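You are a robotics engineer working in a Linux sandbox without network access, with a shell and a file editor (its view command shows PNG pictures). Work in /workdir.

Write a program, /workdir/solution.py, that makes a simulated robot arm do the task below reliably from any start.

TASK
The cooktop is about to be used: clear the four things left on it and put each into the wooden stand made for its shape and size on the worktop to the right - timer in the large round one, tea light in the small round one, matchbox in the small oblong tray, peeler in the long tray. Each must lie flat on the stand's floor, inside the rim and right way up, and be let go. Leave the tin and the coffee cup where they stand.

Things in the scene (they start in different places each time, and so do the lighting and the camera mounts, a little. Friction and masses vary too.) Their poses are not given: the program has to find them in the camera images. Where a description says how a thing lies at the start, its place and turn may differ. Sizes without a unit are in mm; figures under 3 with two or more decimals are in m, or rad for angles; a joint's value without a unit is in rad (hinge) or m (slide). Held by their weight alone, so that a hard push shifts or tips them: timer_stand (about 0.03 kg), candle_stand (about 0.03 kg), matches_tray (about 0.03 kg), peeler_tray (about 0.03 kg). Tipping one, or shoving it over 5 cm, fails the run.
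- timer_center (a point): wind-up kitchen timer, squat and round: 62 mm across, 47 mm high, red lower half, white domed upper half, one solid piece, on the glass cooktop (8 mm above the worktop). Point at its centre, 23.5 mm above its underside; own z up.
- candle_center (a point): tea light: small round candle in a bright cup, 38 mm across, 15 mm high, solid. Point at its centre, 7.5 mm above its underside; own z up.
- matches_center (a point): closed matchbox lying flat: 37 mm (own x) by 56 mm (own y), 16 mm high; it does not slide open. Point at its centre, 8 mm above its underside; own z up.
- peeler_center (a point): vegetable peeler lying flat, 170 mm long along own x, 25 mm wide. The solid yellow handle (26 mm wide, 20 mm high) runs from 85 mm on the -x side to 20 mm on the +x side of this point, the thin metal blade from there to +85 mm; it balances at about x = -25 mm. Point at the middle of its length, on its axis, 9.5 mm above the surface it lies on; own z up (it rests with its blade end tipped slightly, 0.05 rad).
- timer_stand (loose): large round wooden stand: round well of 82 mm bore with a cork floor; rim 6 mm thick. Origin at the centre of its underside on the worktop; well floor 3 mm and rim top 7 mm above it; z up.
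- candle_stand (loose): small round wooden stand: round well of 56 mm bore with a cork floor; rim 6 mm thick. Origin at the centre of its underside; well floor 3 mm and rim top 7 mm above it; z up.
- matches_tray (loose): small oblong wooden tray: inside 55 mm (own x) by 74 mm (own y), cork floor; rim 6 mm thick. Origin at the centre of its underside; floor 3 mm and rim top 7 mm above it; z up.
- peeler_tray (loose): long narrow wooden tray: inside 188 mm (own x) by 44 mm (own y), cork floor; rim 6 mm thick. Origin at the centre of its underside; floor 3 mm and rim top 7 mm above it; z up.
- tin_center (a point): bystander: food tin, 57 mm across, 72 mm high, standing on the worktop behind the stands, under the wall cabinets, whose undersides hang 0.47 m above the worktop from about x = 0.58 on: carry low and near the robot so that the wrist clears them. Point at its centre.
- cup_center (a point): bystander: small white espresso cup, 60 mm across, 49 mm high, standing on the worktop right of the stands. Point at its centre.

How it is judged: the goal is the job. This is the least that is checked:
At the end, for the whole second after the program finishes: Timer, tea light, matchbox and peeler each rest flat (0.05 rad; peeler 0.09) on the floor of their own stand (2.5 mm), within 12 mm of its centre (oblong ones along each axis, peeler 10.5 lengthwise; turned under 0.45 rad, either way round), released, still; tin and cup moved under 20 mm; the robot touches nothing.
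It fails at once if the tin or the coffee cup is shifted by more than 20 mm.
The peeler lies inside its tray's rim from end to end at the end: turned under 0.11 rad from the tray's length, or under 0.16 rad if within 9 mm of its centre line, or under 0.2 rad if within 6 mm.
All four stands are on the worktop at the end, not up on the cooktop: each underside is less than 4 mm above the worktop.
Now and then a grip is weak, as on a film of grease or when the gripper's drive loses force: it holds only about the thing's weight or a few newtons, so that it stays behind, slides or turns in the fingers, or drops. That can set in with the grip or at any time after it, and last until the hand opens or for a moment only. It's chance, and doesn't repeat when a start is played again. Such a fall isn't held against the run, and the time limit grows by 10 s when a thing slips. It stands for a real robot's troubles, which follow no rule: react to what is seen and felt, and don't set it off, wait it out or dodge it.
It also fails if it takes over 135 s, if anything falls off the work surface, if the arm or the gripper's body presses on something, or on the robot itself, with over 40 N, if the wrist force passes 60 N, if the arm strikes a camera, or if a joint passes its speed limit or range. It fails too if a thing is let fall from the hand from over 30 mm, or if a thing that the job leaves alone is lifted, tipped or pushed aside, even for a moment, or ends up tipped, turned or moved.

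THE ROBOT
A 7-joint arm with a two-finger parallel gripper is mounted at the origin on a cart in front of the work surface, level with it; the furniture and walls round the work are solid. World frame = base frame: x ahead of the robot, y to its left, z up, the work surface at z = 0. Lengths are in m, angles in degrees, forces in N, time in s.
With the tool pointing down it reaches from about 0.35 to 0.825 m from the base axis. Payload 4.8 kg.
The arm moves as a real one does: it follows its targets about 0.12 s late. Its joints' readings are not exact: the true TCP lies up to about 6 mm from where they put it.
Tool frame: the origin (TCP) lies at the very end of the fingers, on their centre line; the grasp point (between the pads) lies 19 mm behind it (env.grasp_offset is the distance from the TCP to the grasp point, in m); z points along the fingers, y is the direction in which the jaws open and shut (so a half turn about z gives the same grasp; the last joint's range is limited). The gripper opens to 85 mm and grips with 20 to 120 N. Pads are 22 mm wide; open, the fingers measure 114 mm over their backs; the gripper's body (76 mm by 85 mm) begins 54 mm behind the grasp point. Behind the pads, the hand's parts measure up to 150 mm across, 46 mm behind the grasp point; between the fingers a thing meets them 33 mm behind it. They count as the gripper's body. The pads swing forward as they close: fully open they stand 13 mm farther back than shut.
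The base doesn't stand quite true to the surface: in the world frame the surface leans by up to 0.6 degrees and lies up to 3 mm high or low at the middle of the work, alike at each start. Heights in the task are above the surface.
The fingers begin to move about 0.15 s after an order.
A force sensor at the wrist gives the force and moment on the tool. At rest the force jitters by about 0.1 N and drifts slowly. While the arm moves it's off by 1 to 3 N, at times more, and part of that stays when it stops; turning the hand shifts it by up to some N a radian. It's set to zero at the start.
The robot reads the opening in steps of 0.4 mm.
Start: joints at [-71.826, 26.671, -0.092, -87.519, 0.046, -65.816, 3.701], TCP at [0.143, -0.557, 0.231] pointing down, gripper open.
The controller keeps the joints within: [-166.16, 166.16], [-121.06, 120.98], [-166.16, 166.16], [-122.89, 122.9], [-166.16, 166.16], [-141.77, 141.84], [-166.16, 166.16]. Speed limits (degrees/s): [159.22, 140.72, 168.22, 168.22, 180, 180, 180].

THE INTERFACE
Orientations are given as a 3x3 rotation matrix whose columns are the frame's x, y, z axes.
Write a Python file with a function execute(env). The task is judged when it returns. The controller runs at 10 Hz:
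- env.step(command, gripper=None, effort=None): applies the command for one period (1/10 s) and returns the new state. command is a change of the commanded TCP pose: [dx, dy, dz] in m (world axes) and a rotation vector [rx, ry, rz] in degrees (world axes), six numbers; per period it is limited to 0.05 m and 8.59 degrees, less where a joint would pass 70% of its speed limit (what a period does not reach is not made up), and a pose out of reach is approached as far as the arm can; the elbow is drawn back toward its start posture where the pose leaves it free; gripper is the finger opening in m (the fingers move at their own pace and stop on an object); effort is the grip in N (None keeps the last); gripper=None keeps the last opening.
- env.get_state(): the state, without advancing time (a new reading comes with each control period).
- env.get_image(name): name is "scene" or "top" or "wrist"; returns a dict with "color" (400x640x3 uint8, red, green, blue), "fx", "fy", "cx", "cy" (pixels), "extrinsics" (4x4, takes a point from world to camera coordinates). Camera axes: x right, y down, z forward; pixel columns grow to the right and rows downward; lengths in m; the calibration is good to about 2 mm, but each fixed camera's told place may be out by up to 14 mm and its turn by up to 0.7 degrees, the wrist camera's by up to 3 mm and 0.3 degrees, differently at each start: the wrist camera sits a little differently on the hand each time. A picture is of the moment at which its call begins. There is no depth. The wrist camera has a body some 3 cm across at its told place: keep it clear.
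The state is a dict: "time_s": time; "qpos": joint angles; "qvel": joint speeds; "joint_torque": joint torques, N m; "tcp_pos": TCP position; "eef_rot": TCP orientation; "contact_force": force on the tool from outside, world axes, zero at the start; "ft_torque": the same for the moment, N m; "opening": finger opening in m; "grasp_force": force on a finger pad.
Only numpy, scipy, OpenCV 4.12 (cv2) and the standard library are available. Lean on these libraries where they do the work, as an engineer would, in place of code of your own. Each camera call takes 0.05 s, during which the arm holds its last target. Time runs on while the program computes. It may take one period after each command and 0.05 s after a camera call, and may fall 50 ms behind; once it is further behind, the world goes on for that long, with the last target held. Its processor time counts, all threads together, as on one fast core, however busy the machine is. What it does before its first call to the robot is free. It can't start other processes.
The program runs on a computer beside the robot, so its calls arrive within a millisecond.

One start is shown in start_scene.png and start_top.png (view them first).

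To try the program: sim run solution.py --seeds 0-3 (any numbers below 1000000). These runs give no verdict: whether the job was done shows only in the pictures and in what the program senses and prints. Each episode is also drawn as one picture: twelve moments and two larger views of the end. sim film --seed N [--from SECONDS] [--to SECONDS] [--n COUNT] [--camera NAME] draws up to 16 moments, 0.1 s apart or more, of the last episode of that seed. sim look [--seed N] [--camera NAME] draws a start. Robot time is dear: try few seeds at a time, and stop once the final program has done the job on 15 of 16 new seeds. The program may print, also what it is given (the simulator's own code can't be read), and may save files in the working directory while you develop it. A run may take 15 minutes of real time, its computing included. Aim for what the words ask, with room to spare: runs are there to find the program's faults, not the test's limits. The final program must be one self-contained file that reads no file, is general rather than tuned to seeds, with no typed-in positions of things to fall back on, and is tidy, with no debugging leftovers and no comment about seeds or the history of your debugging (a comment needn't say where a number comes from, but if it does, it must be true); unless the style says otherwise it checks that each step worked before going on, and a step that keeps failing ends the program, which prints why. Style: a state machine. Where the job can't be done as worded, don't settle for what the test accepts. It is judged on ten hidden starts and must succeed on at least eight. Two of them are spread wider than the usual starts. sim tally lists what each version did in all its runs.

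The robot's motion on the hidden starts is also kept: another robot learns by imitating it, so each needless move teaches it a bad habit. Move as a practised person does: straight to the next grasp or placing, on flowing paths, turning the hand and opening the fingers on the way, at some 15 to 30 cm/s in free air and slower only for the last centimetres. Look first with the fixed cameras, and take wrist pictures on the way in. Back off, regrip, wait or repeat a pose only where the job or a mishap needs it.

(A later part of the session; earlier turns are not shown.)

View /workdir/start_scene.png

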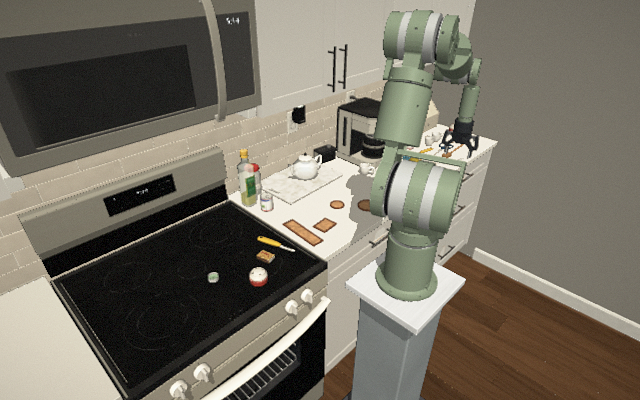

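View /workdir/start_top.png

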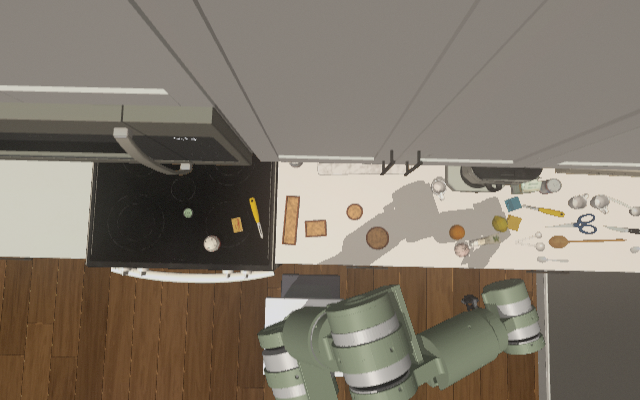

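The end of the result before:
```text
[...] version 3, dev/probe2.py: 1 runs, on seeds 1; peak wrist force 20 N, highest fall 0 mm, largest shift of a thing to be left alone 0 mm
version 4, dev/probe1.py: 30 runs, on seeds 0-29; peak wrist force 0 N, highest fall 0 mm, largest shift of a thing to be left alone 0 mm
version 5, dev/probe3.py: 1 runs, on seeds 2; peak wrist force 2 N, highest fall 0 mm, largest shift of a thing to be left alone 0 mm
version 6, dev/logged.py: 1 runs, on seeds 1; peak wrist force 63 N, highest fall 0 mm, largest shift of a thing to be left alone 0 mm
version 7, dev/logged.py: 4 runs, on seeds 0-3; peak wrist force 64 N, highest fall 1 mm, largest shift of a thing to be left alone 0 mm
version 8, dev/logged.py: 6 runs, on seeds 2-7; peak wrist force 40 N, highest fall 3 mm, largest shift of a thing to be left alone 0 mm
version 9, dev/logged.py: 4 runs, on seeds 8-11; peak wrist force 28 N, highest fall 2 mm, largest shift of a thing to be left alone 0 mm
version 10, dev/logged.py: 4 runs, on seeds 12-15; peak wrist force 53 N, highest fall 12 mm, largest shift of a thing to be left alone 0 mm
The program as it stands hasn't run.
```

```bash
cd /workdir && sed -n '895,1070p' solution.py
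```

```bash
cd /workdir && tail -90 data/runs.log | grep -v drawn | cut -c1-220; python3 dev/show.py 247582 0 40 s | grep -n "release" | head -40
```

```text

class Arm:
    """Keeps the commanded spot and turns spots into the controller's steps."""

    def __init__(self, env):
        self.env = env
        self.state = env.get_state()
        self.rot = self.state["eef_rot"]
        self.spot = np.r_[self.state["tcp_pos"], heading(self.rot)]
        self.velocity = np.zeros(4)
        self.opening = MAX_OPENING
        self.camera_shift = np.zeros(3)

    def step(self, spot=None):
        spot = self.spot if spot is None else spot
        rot = tool_down(spot[3])
        command = np.r_[spot[:3] - self.spot[:3],
                        Rotation.from_matrix(rot @ self.rot.T).as_rotvec(degrees=True)]
        self.state = self.env.step(command, self.opening, GRIP_FORCE)
        self.velocity, self.spot, self.rot = spot - self.spot, spot.copy(), rot
        if self.state["time_s"] > TIME_LIMIT:
            raise Failure("the time is up")

    def brake(self):
        for share in (0.6, 0.4):
            self.step(self.spot + share * self.velocity)

    def ease_off(self, rise=0.0003):
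        """Stop pressing down: take the command up to just above where the hand is."""
        z = max(self.spot[2], self.state["tcp_pos"][2]) + rise
        self.step(np.r_[self.spot[:2], z, self.spot[3]])

    def rise_to(self, z, speed=0.1):
        start, count = self.spot, int(abs(z - self.spot[2]) / speed / PERIOD) + 2
        for u in (1 - np.cos(np.linspace(0, np.pi, count + 1)[1:])) / 2:
            self.step(start + [0, 0, u * (z - start[2]), 0])

    def resync(self):
        """At rest, forget whatever part of the commands the controller has not carried out."""
        if np.linalg.norm(self.state["tcp_pos"] - self.spot[:3]) > 0.012:
            self.spot[:3] = self.state["tcp_pos"]
        lag = wrap(heading(self.state["eef_rot"]) - self.spot[3])
        if abs(lag) > 0.05:
            self.spot[3] += lag
            self.rot = self.state["eef_rot"]

    @property
    def hand(self):
        return pose_of(self.state["tcp_pos"], self.state["eef_rot"])

    @property
    def push(self):
        return self.state["contact_force"][2]

    def calibrate_camera(self):
        """Find how the wrist camera really sits from where it sees the open pads."""
        hand, pads = self.hand, pads_shape()
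        view = View(self.env.get_image("wrist"))
        fit = Fit(view, pads, hand, spread([0.003] * 3 + [1e-4] * 3), slide(view, pads, hand, 0.005)[1])
        if fit.support > 0.75:
            self.camera_shift = hand[:3, :3].T @ (hand[:3, 3] - fit.pose[:3, 3])
        view.pos = view.pos + hand[:3, :3] @ self.camera_shift
        view.hide_hand(hand, self.state["opening"])
        return view

    def picture(self):
        self.state = self.env.get_state()
        view = View(self.env.get_image("wrist"), self.state["eef_rot"] @ self.camera_shift)
        view.hide_hand(self.hand, self.state["opening"])
        return view


class Load:
    """A thing in the hand: its pose in the tool frame, followed by sight and by feel."""

    def __init__(self, thing, grasp, arm):
        self.thing, self.arm = thing, arm
        self.width, self.squeeze = arm.state["opening"], arm.state["grasp_force"]
        view, hand = arm.picture(), arm.hand
        held = np.linalg.inv(hand) @ thing.pose
        held[1, 3] = 0.0    # the jaws centre it and line it up
        if thing.shape.period:
            held[:3, :3] = turn(wrap(grasp.yaw - heading(held))) @ held[:3, :3]
        sigmas = [0.002, 0.001, 0.0005, 0.01, 0.01, 0.02]
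        fit = Fit(view, thing.shape, hand @ held, spread(sigmas, hand[:3, :3]))
        self.held = self.gripped = np.linalg.inv(hand) @ fit.pose if fit.support > 0.6 else held
        self.stirred = False    # the fingers have felt a change that no picture has explained
        self.doubt = 0.0        # it may hang this much lower than `held` says

    @property
    def play(self):
        """How far it could slide down from the first grip without falling."""
        return min(self.thing.shape.height - self.thing.tip_height, 0.024)

    def feel(self):
        """Check the fingers after a step; say whether they felt a change."""
        state = self.arm.state
        if state["opening"] < self.width - 0.005:
            raise Mishap("it slipped from the fingers")
        if state["grasp_force"] > 0.3:
            self.thing.pose = self.arm.hand @ self.held
        changed = abs(state["grasp_force"] - self.squeeze) > 6.0
        self.squeeze = state["grasp_force"] if changed else self.squeeze
        self.stirred |= changed
        return changed

    def watch(self, view):
        """Find it again if it has slid or turned between the pads."""
        shape, hand = self.thing.shape, self.arm.hand
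        same = Fit(view, shape, hand @ self.held, spread([0.0003] * 3 + [0.005] * 3))
        best = same
        if same.support < 0.85:
            pivot = pose_of([0, 0, -pad_setback(self.width) - 0.003], np.eye(3))
            poses = [hand @ moved_by(pivot, np.r_[0, 0, sag, 0, pitch, 0])
                     @ np.linalg.inv(pivot) @ self.gripped
                     for sag in np.arange(0, self.play, 0.004)
                     for pitch in (0, 0.14, -0.14, 0.3, -0.3, 0.5, -0.5, 0.75, -0.75)]
            ranked = sorted((slide(view, shape, pose, 0.003) for pose in poses), key=lambda r: -r[0])
            cov = spread([0.003, 0.001, 0.003, 0.02, 0.08, 0.03], hand[:3, :3])
            best = max((Fit(view, shape, pose, cov) for pose in
                        [hand @ self.held] + [pose for _, pose in ranked[:3]]),
                       key=lambda fit: fit.support)
        moved = np.linalg.norm(view.project(apply(best.pose, shape.points))
                               - view.project(apply(hand @ self.held, shape.points)), axis=1)
        if best.support > max(0.8, same.support + 0.2) and np.percentile(moved, 75) > 3:
            self.held, self.doubt, self.stirred = np.linalg.inv(hand) @ best.pose, 0.002, False
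        elif max(same.support, best.support - 0.1) > 0.75 and (same.support > 0.75 or np.percentile(moved, 75) <= 3):
            self.doubt, self.stirred = min(self.doubt, 0.002), False
        elif self.stirred or same.support < 0.4:
            self.doubt = max(self.play - (self.held[2, 3] - self.gripped[2, 3]), 0.002)
        self.thing.pose = hand @ self.held


# ---------------------------------------------------------------- the job

class Job:
    """The state machine.  Each state does its step, checks it and returns the next state."""

    def __init__(self, env):
        self.env = env
        self.scene = Scene()
        self.arm = Arm(env)
        self.thing = None           # the thing being dealt with
        self.grasp = None
        self.load = None

    def run(self):
        state = self.survey
        while state is not None:
            try:
                state = state()
            except Mishap as mishap:
                self.count_try(mishap)
                state = self.search

    def count_try(self, trouble):
        print(f"{self.arm.state['time_s']:.1f} s, {self.thing.name}: {trouble}")
        self.thing.tries += 1
        if self.thing.tries >= MAX_TRIES:
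            raise Failure(f"{MAX_TRIES} tries at the {self.thing.name} went wrong, the last: {trouble}")

    # ---- states

    def survey(self):
        self.scene.survey(self.env.get_image("top"))
        self.look([], self.arm.calibrate_camera())
        return self.choose

    def choose(self):
        """Pick the next thing and its grasp; the tall timer goes last if it can."""
        left = [thing for thing in self.scene.things if not thing.done]
        if not left:
            return self.leave
        options = []
        for thing in left:
            cost, grasp = self.best_grasp(thing)
```

```text
        9.7 tea light off   1.1  -0.2   3.9 yaw  -0.0 tilt 0.033 w 36.0 ['dz 4.7 F -0.9'] 
       touch peeler    at [476. 399.] est 6.8 glass 10.2 F 3.4 op 35.2
       18.1 peeler    off  -0.7   1.6   2.8 yaw  -0.0 tilt 0.039 w 24.2 ['dz 4.7 F -1.5'] 
       touch matchbox  at [409. 439.] est 8.6 glass 9.9 F 12.1 op 46.9
       28.8 matchbox  off  -0.9   1.5   2.8 yaw  -0.1 tilt 0.018 w 37.5 ['dz 6.1 F -1.3'] slip [-1.6  0.4  2.2 -6.6 -9.4 -2.6] doubt 2.0
       touch timer     at [408. 225.] est 6.3 glass 8.1 F 13.6 op 71.9
       41.4 timer     off  -0.8   0.1   4.0 yaw  -0.0 tilt 0.004 w 61.8 ['dz 3.8 F -1.5'] 
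    42.0 s: all four things are in their stands
      log 302244 [(6.1, 'reach', 12), (23.6, 'reach', 12), (36.4, 'reach', 13), (36.5, 'reach', 16), (36.6, 'reach', 12)]
seed 10: ran (44.63 s, 0.07 s of it while the program computed)
  peaks (forces smoothed over 0.04 s; joint_speed as a share of its limit): {'wrist_N': 17.11, 'joint_speed': 0.39}
  printed:
       touch matchbox  at [444. 201.] est 6.6 glass 8.3 F 14.5 op 66.1
       10.6 matchbox  off  -1.3   0.1   3.7 yaw   0.1 tilt 0.048 w 54.7 ['dz 6.4 F -0.1'] slip [ -0.7   0.1   0.8   2.4 -54.6  -1.6] doubt 2.0
       touch tea light at [467. 463.] est 8.7 glass 10.5 F 5.4 op 48.1
       21.8 tea light off   2.2  -2.2   4.6 yaw  -0.0 tilt 0.020 w 36.0 ['dz 5.9 F -0.7'] 
       touch peeler    at [394. 356.] est 4.7 glass 9.4 F 5.4 op 35.2
       31.4 peeler    off  -0.4  -2.3   2.2 yaw   0.3 tilt 0.026 w 24.2 ['dz 5.0 F -1.4'] 
       touch timer     at [584. 212.] est 8.2 glass 9.1 F 4.3 op 71.9
       42.4 timer     off  -2.1  -0.3   3.9 yaw  -0.0 tilt 0.006 w 61.0 ['dz 5.5 F -0.8'] 
    43.2 s: all four things are in their stands
      log 452352 [(7.1, 'reach', 14), (7.2, 'reach', 16)]
seed 11: ran (42.43 s, 0.08 s of it while the program computed)
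  peaks (forces smoothed over 0.04 s; joint_speed as a share of its limit): {'wrist_N': 27.81, 'joint_speed': 0.25}
  printed:
       touch tea light at [496. 223.] est 6.5 glass 9.0 F 16.5 op 48.1
       10.7 tea light off  -0.0  -1.1   3.3 yaw  -0.0 tilt 0.026 w 36.4 ['dz 4.7 F -0.1'] 
       touch matchbox  at [583. 193.] est 7.9 glass 9.2 F 12.4 op 66.1
       20.0 matchbox  off   1.0   3.4   4.1 yaw  -0.5 tilt 0.042 w 54.7 ['dz 6.4 F -0.9'] slip [ -2.4   0.4   3.2  -0.8 -52.3  -1.8] doubt 2.0
       touch peeler    at [421. 231.] est 3.6 glass 8.5 F 27.6 op 35.2
       28.4 peeler    off   2.6  -5.0   2.1 yaw  -0.4 tilt 0.030 w 24.2 ['dz 5.2 F -0.2'] 
       touch timer     at [356. 322.] est 6.5 glass 8.2 F 15.0 op 71.9
       40.2 timer     off   1.8  -1.7   3.8 yaw  -0.0 tilt 0.004 w 61.0 ['dz 5.5 F -1.7'] 
    41.0 s: all four things are in their stands
      log 498989 [(6.6, 'reach', 17), (6.7, 'reach', 17), (16.2, 'reach', 12), (16.3, 'reach', 21), (16.4, 'reach', 24), (24.0, 'reach', 28), (24.1, 'reach', 22), (36.5, 'reach', 15), (36.6, 'reach', 16), (36.7, 'reach',
4 run
seed 12: ran (38.63 s, 0.08 s of it while the program computed)
  peaks (forces smoothed over 0.04 s; joint_speed as a share of its limit): {'wrist_N': 49.98, 'joint_speed': 0.31}
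  printed:
       floor tea light dz 1.3 F 20.5
       10.2 tea light off   0.6  -1.0   4.6 yaw  -0.0 tilt 0.030 w 35.6 ['dz 3.3 F -0.4'] 
       floor peeler    dz 1.4 F 10.1
       17.7 peeler    off   1.5   0.9   3.6 yaw   0.1 tilt 0.003 w 24.2 ['dz 2.9 F -0.7'] 
       floor matchbox  dz 1.6 F 21.0
       25.7 matchbox  off  -0.7   0.9   3.3 yaw   0.1 tilt 0.017 w 37.9 ['dz 5.6 F -0.4'] 
       floor timer     dz -5.3 F 6.0
       36.4 timer     off   3.3  -0.9   3.8 yaw  -0.0 tilt 0.011 w 61.0 ['dz 3.8 F -1.2'] slip [  1.9   0.    5.2 -10.7 193.2   2.8] doubt 2.0
    37.2 s: all four things are in their stands
      log 545655 [(9.8, 'set_down', 20), (9.9, 'set_down', 45), (10.0, 'release', 45), (16.9, 'set_down', 18), (17.0, 'set_down', 36), (17.1, 'set_down', 35), (17.2, 'set_down', 37), (17.3, 'set_down', 46), (17.4, 'set_d
seed 13: ran (37.78 s, 0.12 s of it while the program computed)
  peaks (forces smoothed over 0.04 s; joint_speed as a share of its limit): {'wrist_N': 29.12, 'joint_speed': 0.23}
  printed:
       floor tea light dz 1.1 F 7.9
        8.8 tea light off   0.2  -1.1   3.9 yaw  -0.0 tilt 0.006 w 36.4 ['dz 2.7 F -0.4'] 
       floor peeler    dz 1.2 F 7.9
       19.3 peeler    off   0.1  -0.9   3.7 yaw   0.3 tilt 0.007 w 24.2 ['dz 5.8 F -1.0'] 
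       floor matchbox  dz -0.2 F 33.8
       28.8 matchbox  off   1.1   1.6   3.1 yaw  -0.3 tilt 0.014 w 37.9 ['dz 3.4 F -0.5'] 
       floor timer     dz 0.8 F 10.2
       35.5 timer     off  -0.0  -1.0   3.7 yaw  -0.0 tilt 0.003 w 61.0 ['dz 4.4 F -0.8'] 
    36.4 s: all four things are in their stands
      log 201417 [(13.4, 'grip', 14), (28.4, 'set_down', 35), (28.5, 'set_down', 14), (31.4, 'grip', 18)]
seed 14: ran (26.85 s, 0.1 s of it while the program computed)
  peaks (forces smoothed over 0.04 s; joint_speed as a share of its limit): {'wrist_N': 9.96, 'joint_speed': 0.34}
  printed:
       floor tea light dz 1.1 F 7.4
        9.3 tea light off   0.5  -1.1   4.5 yaw  -0.0 tilt 0.007 w 36.4 ['dz 4.3 F -0.3'] 
       floor peeler    dz -3.0 F 2.1
    20.6 s, peeler: the fingers do not open
    Stopped: the peeler is not to be found lying right way up
      log 247582 []
seed 15: ran (27.96 s, 0.16 s of it while the program computed)
  peaks (forces smoothed over 0.04 s; joint_speed as a share of its limit): {'wrist_N': 52.61, 'joint_speed': 0.24}
  printed:
       floor tea light dz 3.3 F 2.5
        9.6 tea light off  -1.0  -1.3   4.6 yaw  -0.0 tilt 0.031 w 35.6 ['dz 3.3 F 24.7'] 
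    13.6 s, peeler: it slipped from the fingers
       floor peeler    dz 3.9 F 5.7
    22.0 s, peeler: the fingers do not open
    Stopped: the peeler is not to be found lying right way up
      log 315283 [(7.9, 'set_down', 19), (8.0, 'set_down', 24), (8.1, 'set_down', 25), (8.2, 'set_down', 25), (8.3, 'set_down', 25), (8.4, 'set_down', 25), (8.5, 'set_down', 25), (8.6, 'set_down', 25), (8.7, 'set_down', 
4 run
82: 9.15 release  [ 380.9 -357.2    2.8] yaw -40 err [ 0.1 -0.5  0.3] F [ 0.   0.3 -0.5] op 36.4/52 gf 20.1
83: 9.25 release  [ 380.9 -357.2    2.8] yaw -40 err [ 0.2 -0.6  0.8] F [0.  0.3 0.2] op 42.2/52 gf 0.0
84: 9.35 release  [ 380.9 -357.2    2.8] yaw -40 err [ 0.2 -0.5  0.9] F [-0.2  0.3 -0. ] op 52.4/52 gf 0.0
179:19.65 release  [513.9 -26.8   3.8] yaw -8 err [-0.  -0.5 -0.5] F [0.4 0.8 1.4] op 24.6/40 gf 13.7
180:19.75 release  [513.9 -26.8   3.8] yaw -8 err [-0.1 -0.6 -0.5] F [ 0.5  0.8 -0.2] op 30.5/40 gf 0.4
181:19.85 release  [513.9 -26.8   3.8] yaw -8 err [-0.3 -0.6 -0.7] F [ 0.3  0.1 -1.1] op 32.1/40 gf 19.5
182:19.95 release  [513.9 -26.8   3.8] yaw -8 err [-0.4 -0.6 -0.7] F [-0.   0.5  2.1] op 32.1/40 gf 19.8
183:20.05 release  [513.9 -26.8   3.8] yaw -8 err [-0.4 -0.6 -0.8] F [-0.3  0.9  5.2] op 32.1/40 gf 20.0
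184:20.15 release  [513.9 -26.8   3.8] yaw -8 err [-0.4 -0.6 -0.8] F [-0.5  1.   8.2] op 32.1/40 gf 20.3
185:20.25 release  [513.9 -26.8   4.1] yaw -8 err [-0.4 -0.6 -1.1] F [-0.9  1.3  9.3] op 32.1/40 gf 20.6
186:20.35 release  [513.9 -26.8   4.4] yaw -8 err [-0.4 -0.6 -1.3] F [ 0.2  0.1 -0.8] op 32.1/40 gf 20.2
187:20.45 release  [513.9 -26.8   4.4] yaw -8 err [-0.4 -0.6 -1. ] F [-0.   0.2 -1.2] op 32.1/40 gf 20.0
188:20.55 release  [513.9 -26.8   4.4] yaw -8 err [ 0.  -0.5 -0.4] F [ 0.3  0.2 -1.3] op 32.1/40 gf 20.0
```

```bash
cd /workdir && python3 dev/show.py 315283 4.5 8.1 sfi | cut -c1-190
```

View /workdir/pics/a.png

```text
 4.61 reach    [378.8 282.9  22.9] yaw 30 err [-3.3 -2.   9.2] F [-1.8 -0.4  0.6] op 59.0/59 gf 0.0
 4.71 reach    [378.9 283.   16.5] yaw 30 err [-1.5 -1.4  7.7] F [-0.6  0.2  0. ] op 59.0/59 gf 0.0
 4.81 reach    [378.9 283.   13.8] yaw 30 err [ 0.2 -2.3  4.1] F [-0.6 -0.2  0. ] op 59.0/59 gf 0.0
 4.91 reach    [379.  283.1  11.2] yaw 30 err [-0.  -2.2  2.8] F [-0.4 -0.6 -0.1] op 59.0/59 gf 0.0
 5.01 grip     [379.  283.1  11.2] yaw 30 err [ 0.1 -1.4  1.1] F [-1.1 -0.2  0.6] op 59.0/0 gf 0.0
 5.11 grip     [379.  283.1  12.7] yaw 30 err [ 0.4 -0.7 -0.3] F [-1.2 -0.8  0.6] op 53.2/0 gf 0.0
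 5.21 grip     [379.  283.1  13.1] yaw 30 err [0.9 0.1 0.1] F [-0.8 -0.7  0.5] op 38.3/0 gf 0.1
 5.31 grip     [379.  283.1  13.6] yaw 30 err [1.5 0.8 0.4] F [-1.1 -0.7  0.2] op 35.6/0 gf 19.9
        5.31 fit tea light        [378.7 283.    7.6] d [-0.2 -0.  -0.4  1.5 -1.2 -0. ] seen 0.67 sup 1.00 sig [0.2 0.2 0.4]
 5.46 carry    [379.  283.1  17.1] yaw 30 err [ 1.   0.4 -2.2] F [-1.4 -0.7  0.3] op 35.6/0 gf 19.9
 5.56 carry    [379.  282.9  26.8] yaw 30 err [ -1.3  -1.2 -10.7] F [-1.1 -0.1 -0.6] op 35.6/0 gf 19.9
 5.66 carry    [383.1 273.   31.4] yaw 29 err [-5.8  6.9 -9.8] F [-1.2 -0.1 -0.9] op 35.6/0 gf 19.9
 5.76 carry    [390.1 256.   31.3] yaw 28 err [-7.9 19.7 -1.5] F [-2.3 -0.   0.1] op 35.6/0 gf 19.9
 5.86 carry    [399.6 232.8  30.8] yaw 26 err [-6.3 29.7  4.9] F [-1.8  0.1 -0.6] op 35.6/0 gf 19.9
        5.86 fit tea light        [391.6 261.7  29.2] d [-0.  -0.  -0.1  0.3 -0.3 -0. ] seen 0.67 sup 1.00 sig [0.1 0.1 0.2]
        5.86 fit timer            [491.2 275.5  11.1] d [-1.3 -5.4 -1.7  1.  -1.2  0. ] seen 0.60 sup 0.83 sig [0.2 0.3 0.6]
 6.01 carry    [410.4 206.4  30.8] yaw 24 err [-4.1 26.7  6. ] F [-1.7  1.  -0.5] op 35.6/0 gf 19.9
 6.11 carry    [421.3 180.   30.8] yaw 21 err [-7.9 31.   5.5] F [-2.2  0.1  0.1] op 35.6/0 gf 19.9
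 6.21 carry    [432.1 153.6  30.8] yaw 17 err [-8.9 30.6  5.5] F [-1.1  0.2  0.8] op 35.6/0 gf 19.9
 6.31 carry    [443.  127.2  30. ] yaw 14 err [-12.1  28.2   5. ] F [-1.3 -0.8  1.3] op 35.6/0 gf 19.9
 6.41 carry    [453.7 101.   26.2] yaw 11 err [-13.2  27.5   7.4] F [-0.2 -2.   0.1] op 35.6/0 gf 19.9
        6.41 fit tea light        [438.4 128.   27.4] d [-0.1 -0.1  0.3 -0.2  0.1  0. ] seen 0.67 sup 0.94 sig [0.1 0.1 0.2]
 6.56 carry    [464.4  74.9  21.9] yaw 8 err [-10.4  21.7   7.8] F [-2.2  1.1  0.4] op 35.6/0 gf 19.9
 6.66 carry    [475.3  48.6  21. ] yaw 5 err [-12.5  28.2   5.4] F [-1.5  0.   0.1] op 35.6/0 gf 19.9
 6.76 carry    [486.1  22.2  21.8] yaw 2 err [-13.1  29.    2.7] F [-2.6 -0.  -0.4] op 35.6/0 gf 19.9
        6.76 fit tea light        [470.9  51.   18.4] d [-0.2 -0.1  0.2 -0.1  0.2  0. ] seen 0.67 sup 1.00 sig [0.1 0.1 0.2]
        6.76 fit tea light stand  [510.9 -48.7  -6.2] d [-0.8 -3.9  3.1  0.5 -0.5 -0.1] seen 0.75 sup 0.57 sig [0.2 0.6 0.9]
 6.91 carry    [496.1  -2.3  22.3] yaw 1 err [-9.9 20.4  1.9] F [-0.9  0.5  0.6] op 35.6/0 gf 19.9
 7.01 carry    [503.7 -20.6  21.3] yaw -0 err [-9.8 20.4  3.7] F [-2.3  0.4  1.2] op 35.6/0 gf 19.9
        7.01 fit tea light        [491.7  -0.2  18.8] d [-0.2 -0.1  0.2 -0.   0.3  0. ] seen 0.67 sup 1.00 sig [0.1 0.1 0.2]
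        7.01 fit tea light stand  [510.6 -47.3  -4.3] d [-1.1 -2.6  5.1  0.   0.5  0.3] seen 0.80 sup 0.68 sig [0.2 0.4 0.7]
 7.16 carry    [509.  -33.5  19.2] yaw -0 err [-4.8  9.8  5.4] F [-0.3 -0.9 -0.4] op 35.6/0 gf 19.9
 7.26 carry    [512.6 -42.3  16.2] yaw -0 err [-4.8  7.9  6.1] F [-0.8 -0.6  0.2] op 35.6/0 gf 19.9
        7.26 fit tea light        [505.7 -34.4  16.2] d [-0.1 -0.1  0.3 -0.1  0.4  0. ] seen 0.67 sup 1.00 sig [0.1 0.1 0.2]
        7.26 fit tea light stand  [510.  -48.5  -7.9] d [-1.7 -3.7  1.4 -1.   0.8  0.3] seen 0.55 sup 0.77 sig [0.3 0.3 1.1]
 7.41 carry    [511.4 -44.9  17.3] yaw -0 err [ 0.1  1.8 -0.3] F [-0.5 -0.4 -0.4] op 35.6/0 gf 19.9
        7.41 fit tea light        [509.4 -43.   10.8] d [-0.2 -0.   0.2 -0.2  0.1  0. ] seen 0.67 sup 0.97 sig [0.1 0.1 0.2]
        7.41 fit tea light stand  [509.6 -47.5  -6.9] d [-0.3  0.9  1.  -0.1  0.2  0.1] seen 0.46 sup 1.00 sig [0.3 0.2 1. ]
 7.56 carry    [511.8 -47.6  12.4] yaw -0 err [-1.   2.4  3.4] F [-1.1  0.2  0.7] op 35.6/0 gf 19.9
 7.66 carry    [511.6 -47.6   7.7] yaw -0 err [-0.8  1.2  7.4] F [-1.9  0.1  0.8] op 35.6/0 gf 19.9
 7.76 carry    [511.6 -47.6   5.6] yaw -0 err [1.  0.2 6.1] F [-1.1 -0.6  0. ] op 35.6/0 gf 19.9
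 7.86 set_down [511.6 -47.6   5.6] yaw -0 err [ 0.4 -0.1  1.9] F [ 0.2  0.5 19.3] op 35.6/0 gf 22.5
 7.96 set_down [511.6 -47.6   7.8] yaw -0 err [ 0.1 -0.2 -1.8] F [ 2.5  0.2 24.7] op 35.6/0 gf 24.9
 8.06 set_down [511.6 -47.6   7.8] yaw -0 err [ 0.1 -0.2 -1.8] F [ 2.7  0.7 25.1] op 35.6/0 gf 25.0
```

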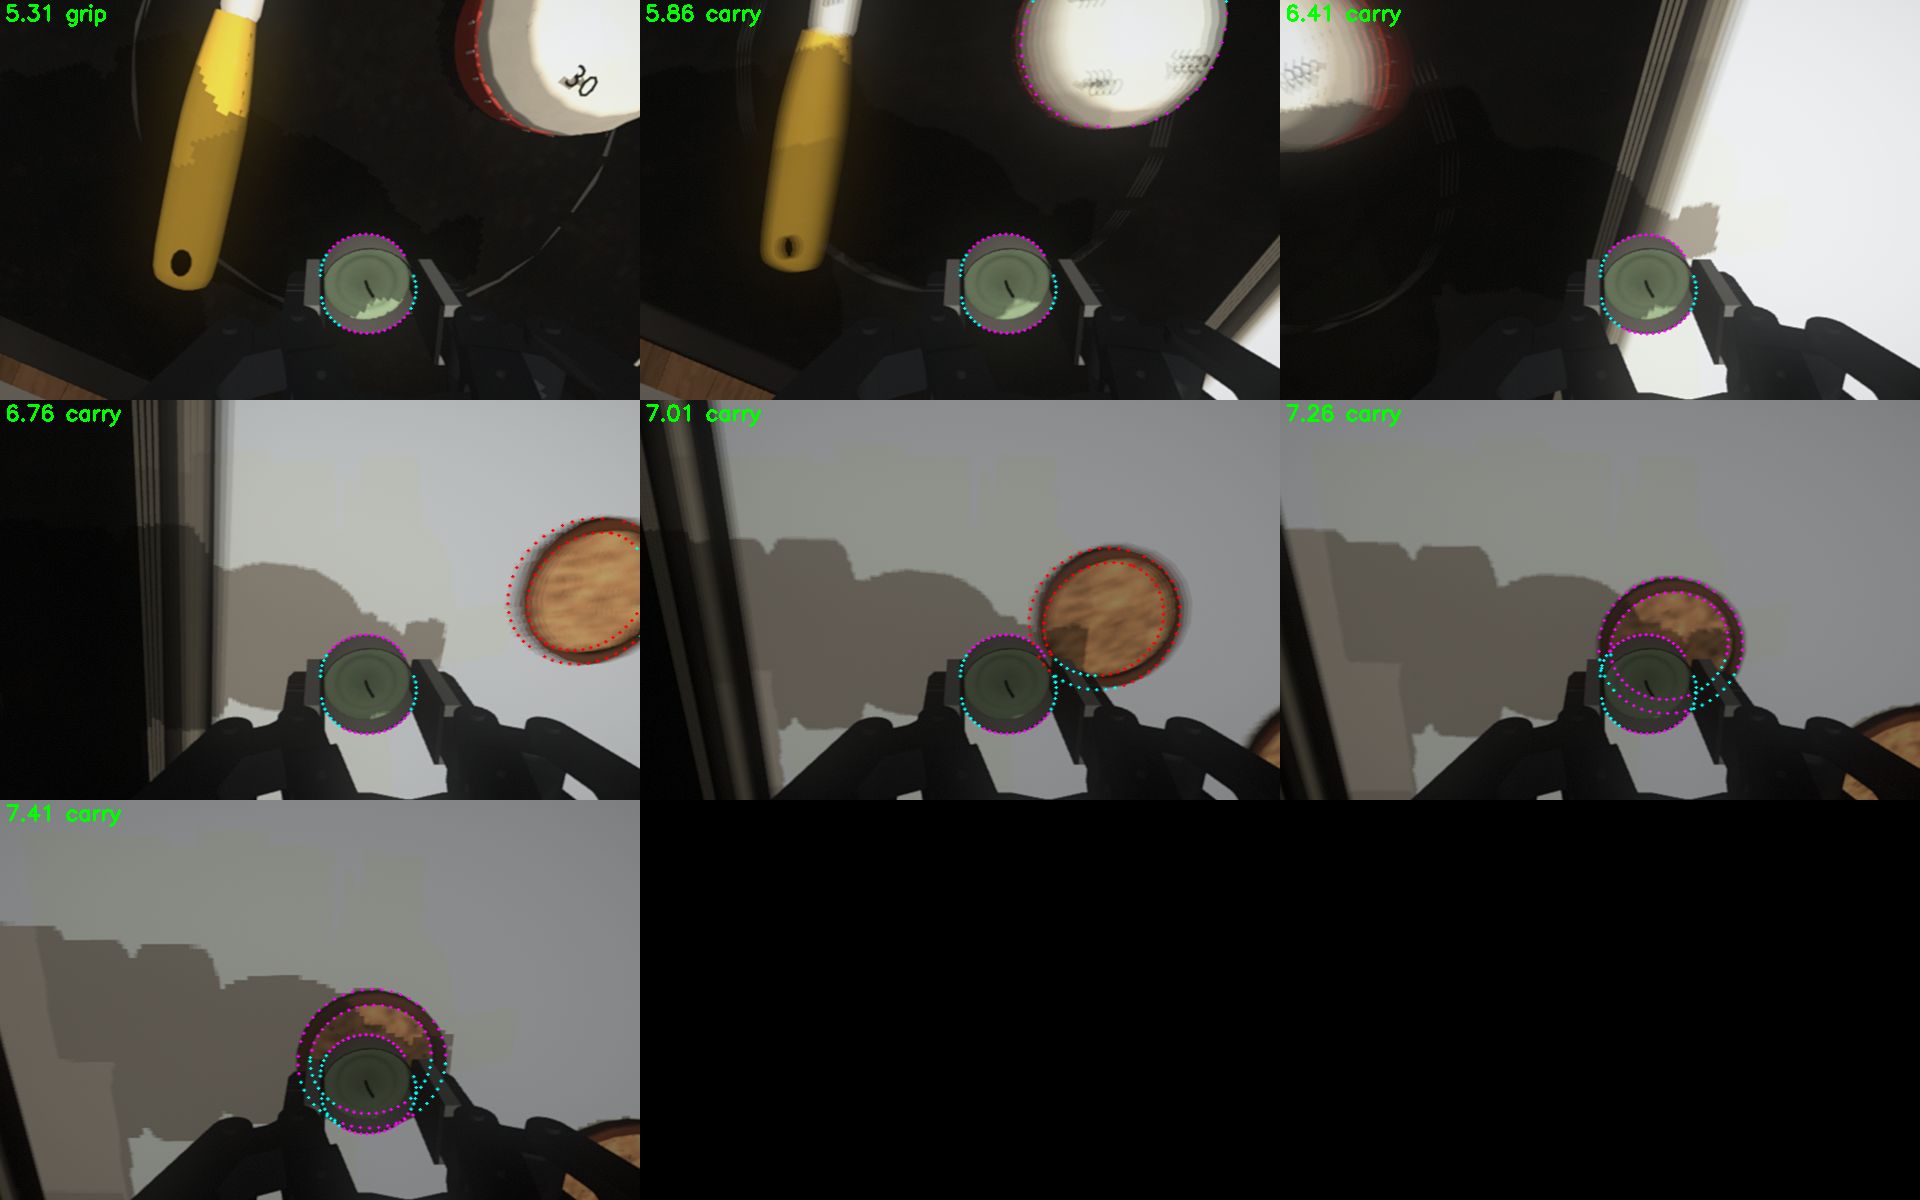

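```bash
cd /workdir && python3 dev/show.py 545655 28 33 fi | grep -v stand | cut -c1-170
```

View /workdir/pics/a.png

```text
        28.03 fit timer            [420.7 312.7   8.5] d [ 0.4  0.3  0.6 -0.2  0.2  0. ] seen 1.00 sup 1.00 sig [0.2 0.2 0.4]
        28.28 fit timer            [420.9 312.7   7.4] d [ 0.2  0.1 -1.1 -2.9  0.   0. ] seen 1.00 sup 0.98 sig [0.2 0.2 0.4]
        28.53 fit timer            [421.  312.8   7.6] d [ 0.   0.1  0.2  0.  -0.5  0.1] seen 1.00 sup 1.00 sig [0.1 0.2 0.3]
        29.38 fit timer            [420.8 313.2   7.6] d [ 0.1  0.2 -0.1 -1.8  0.1  0. ] seen 0.58 sup 0.96 sig [0.2 0.2 0.3]
        29.93 fit timer            [421.9 269.2  25.4] d [-0.   0.1 -0.1 -0.7  0.2  0. ] seen 0.56 sup 0.96 sig [0.2 0.1 0.2]
        30.48 fit timer            [427.4 128.1  33.3] d [-0.1  0.  -0.1 -0.7 -0.2  0. ] seen 0.56 sup 0.93 sig [0.2 0.2 0.2]
        30.73 fit timer            [433.8  74.1  41.8] d [ 0.3  0.6 -0.2 -1.9  0.9 -0. ] seen 0.56 sup 0.41 sig [0.2 0.2 0.3]
        30.73 fit timer            [434.4  74.9  41.3] d [  0.9   1.4  -0.7  35.7 -47.   -0.3] seen 0.58 sup 0.64 sig [0.4 0.4 0.7]
        30.73 fit timer            [435.   74.7  36.8] d [ -1.6  -1.4  -1.8 -77.5  74.1  -4.9] seen 0.60 sup 1.00 sig [0.5 0.4 0.4]
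        30.73 fit timer            [434.4  74.1  36.6] d [  0.2   1.1   2.5 -17.3   6.5  -2.6] seen 0.58 sup 0.96 sig [0.5 0.4 0.3]
        30.73 fit timer            [433.5  73.6  37.3] d [ 0.5 -0.4 -0.6  9.2 -8.5  0.1] seen 0.58 sup 0.96 sig [0.4 0.3 0.5]
        31.28 fit timer            [438.3 -67.1  45.7] d [ 0.  -0.   0.  -0.7  0.3 -0.1] seen 0.60 sup 0.97 sig [0.1 0.2 0.2]
        31.83 fit timer            [ 440.9 -206.6   29.3] d [ 0.1 -0.1 -0.  -0.2  0.6 -0. ] seen 0.60 sup 0.97 sig [0.1 0.2 0.2]
        32.08 fit timer            [ 442.5 -261.5   29.5] d [ 0.1 -0.1  0.  -0.3  0.9 -0.1] seen 0.60 sup 1.00 sig [0.1 0.2 0.2]
        32.33 fit timer            [ 447. -295.   26.] d [ 0.1 -0.1  0.  -0.4  0.8 -0.1] seen 0.60 sup 0.90 sig [0.1 0.2 0.2]
```

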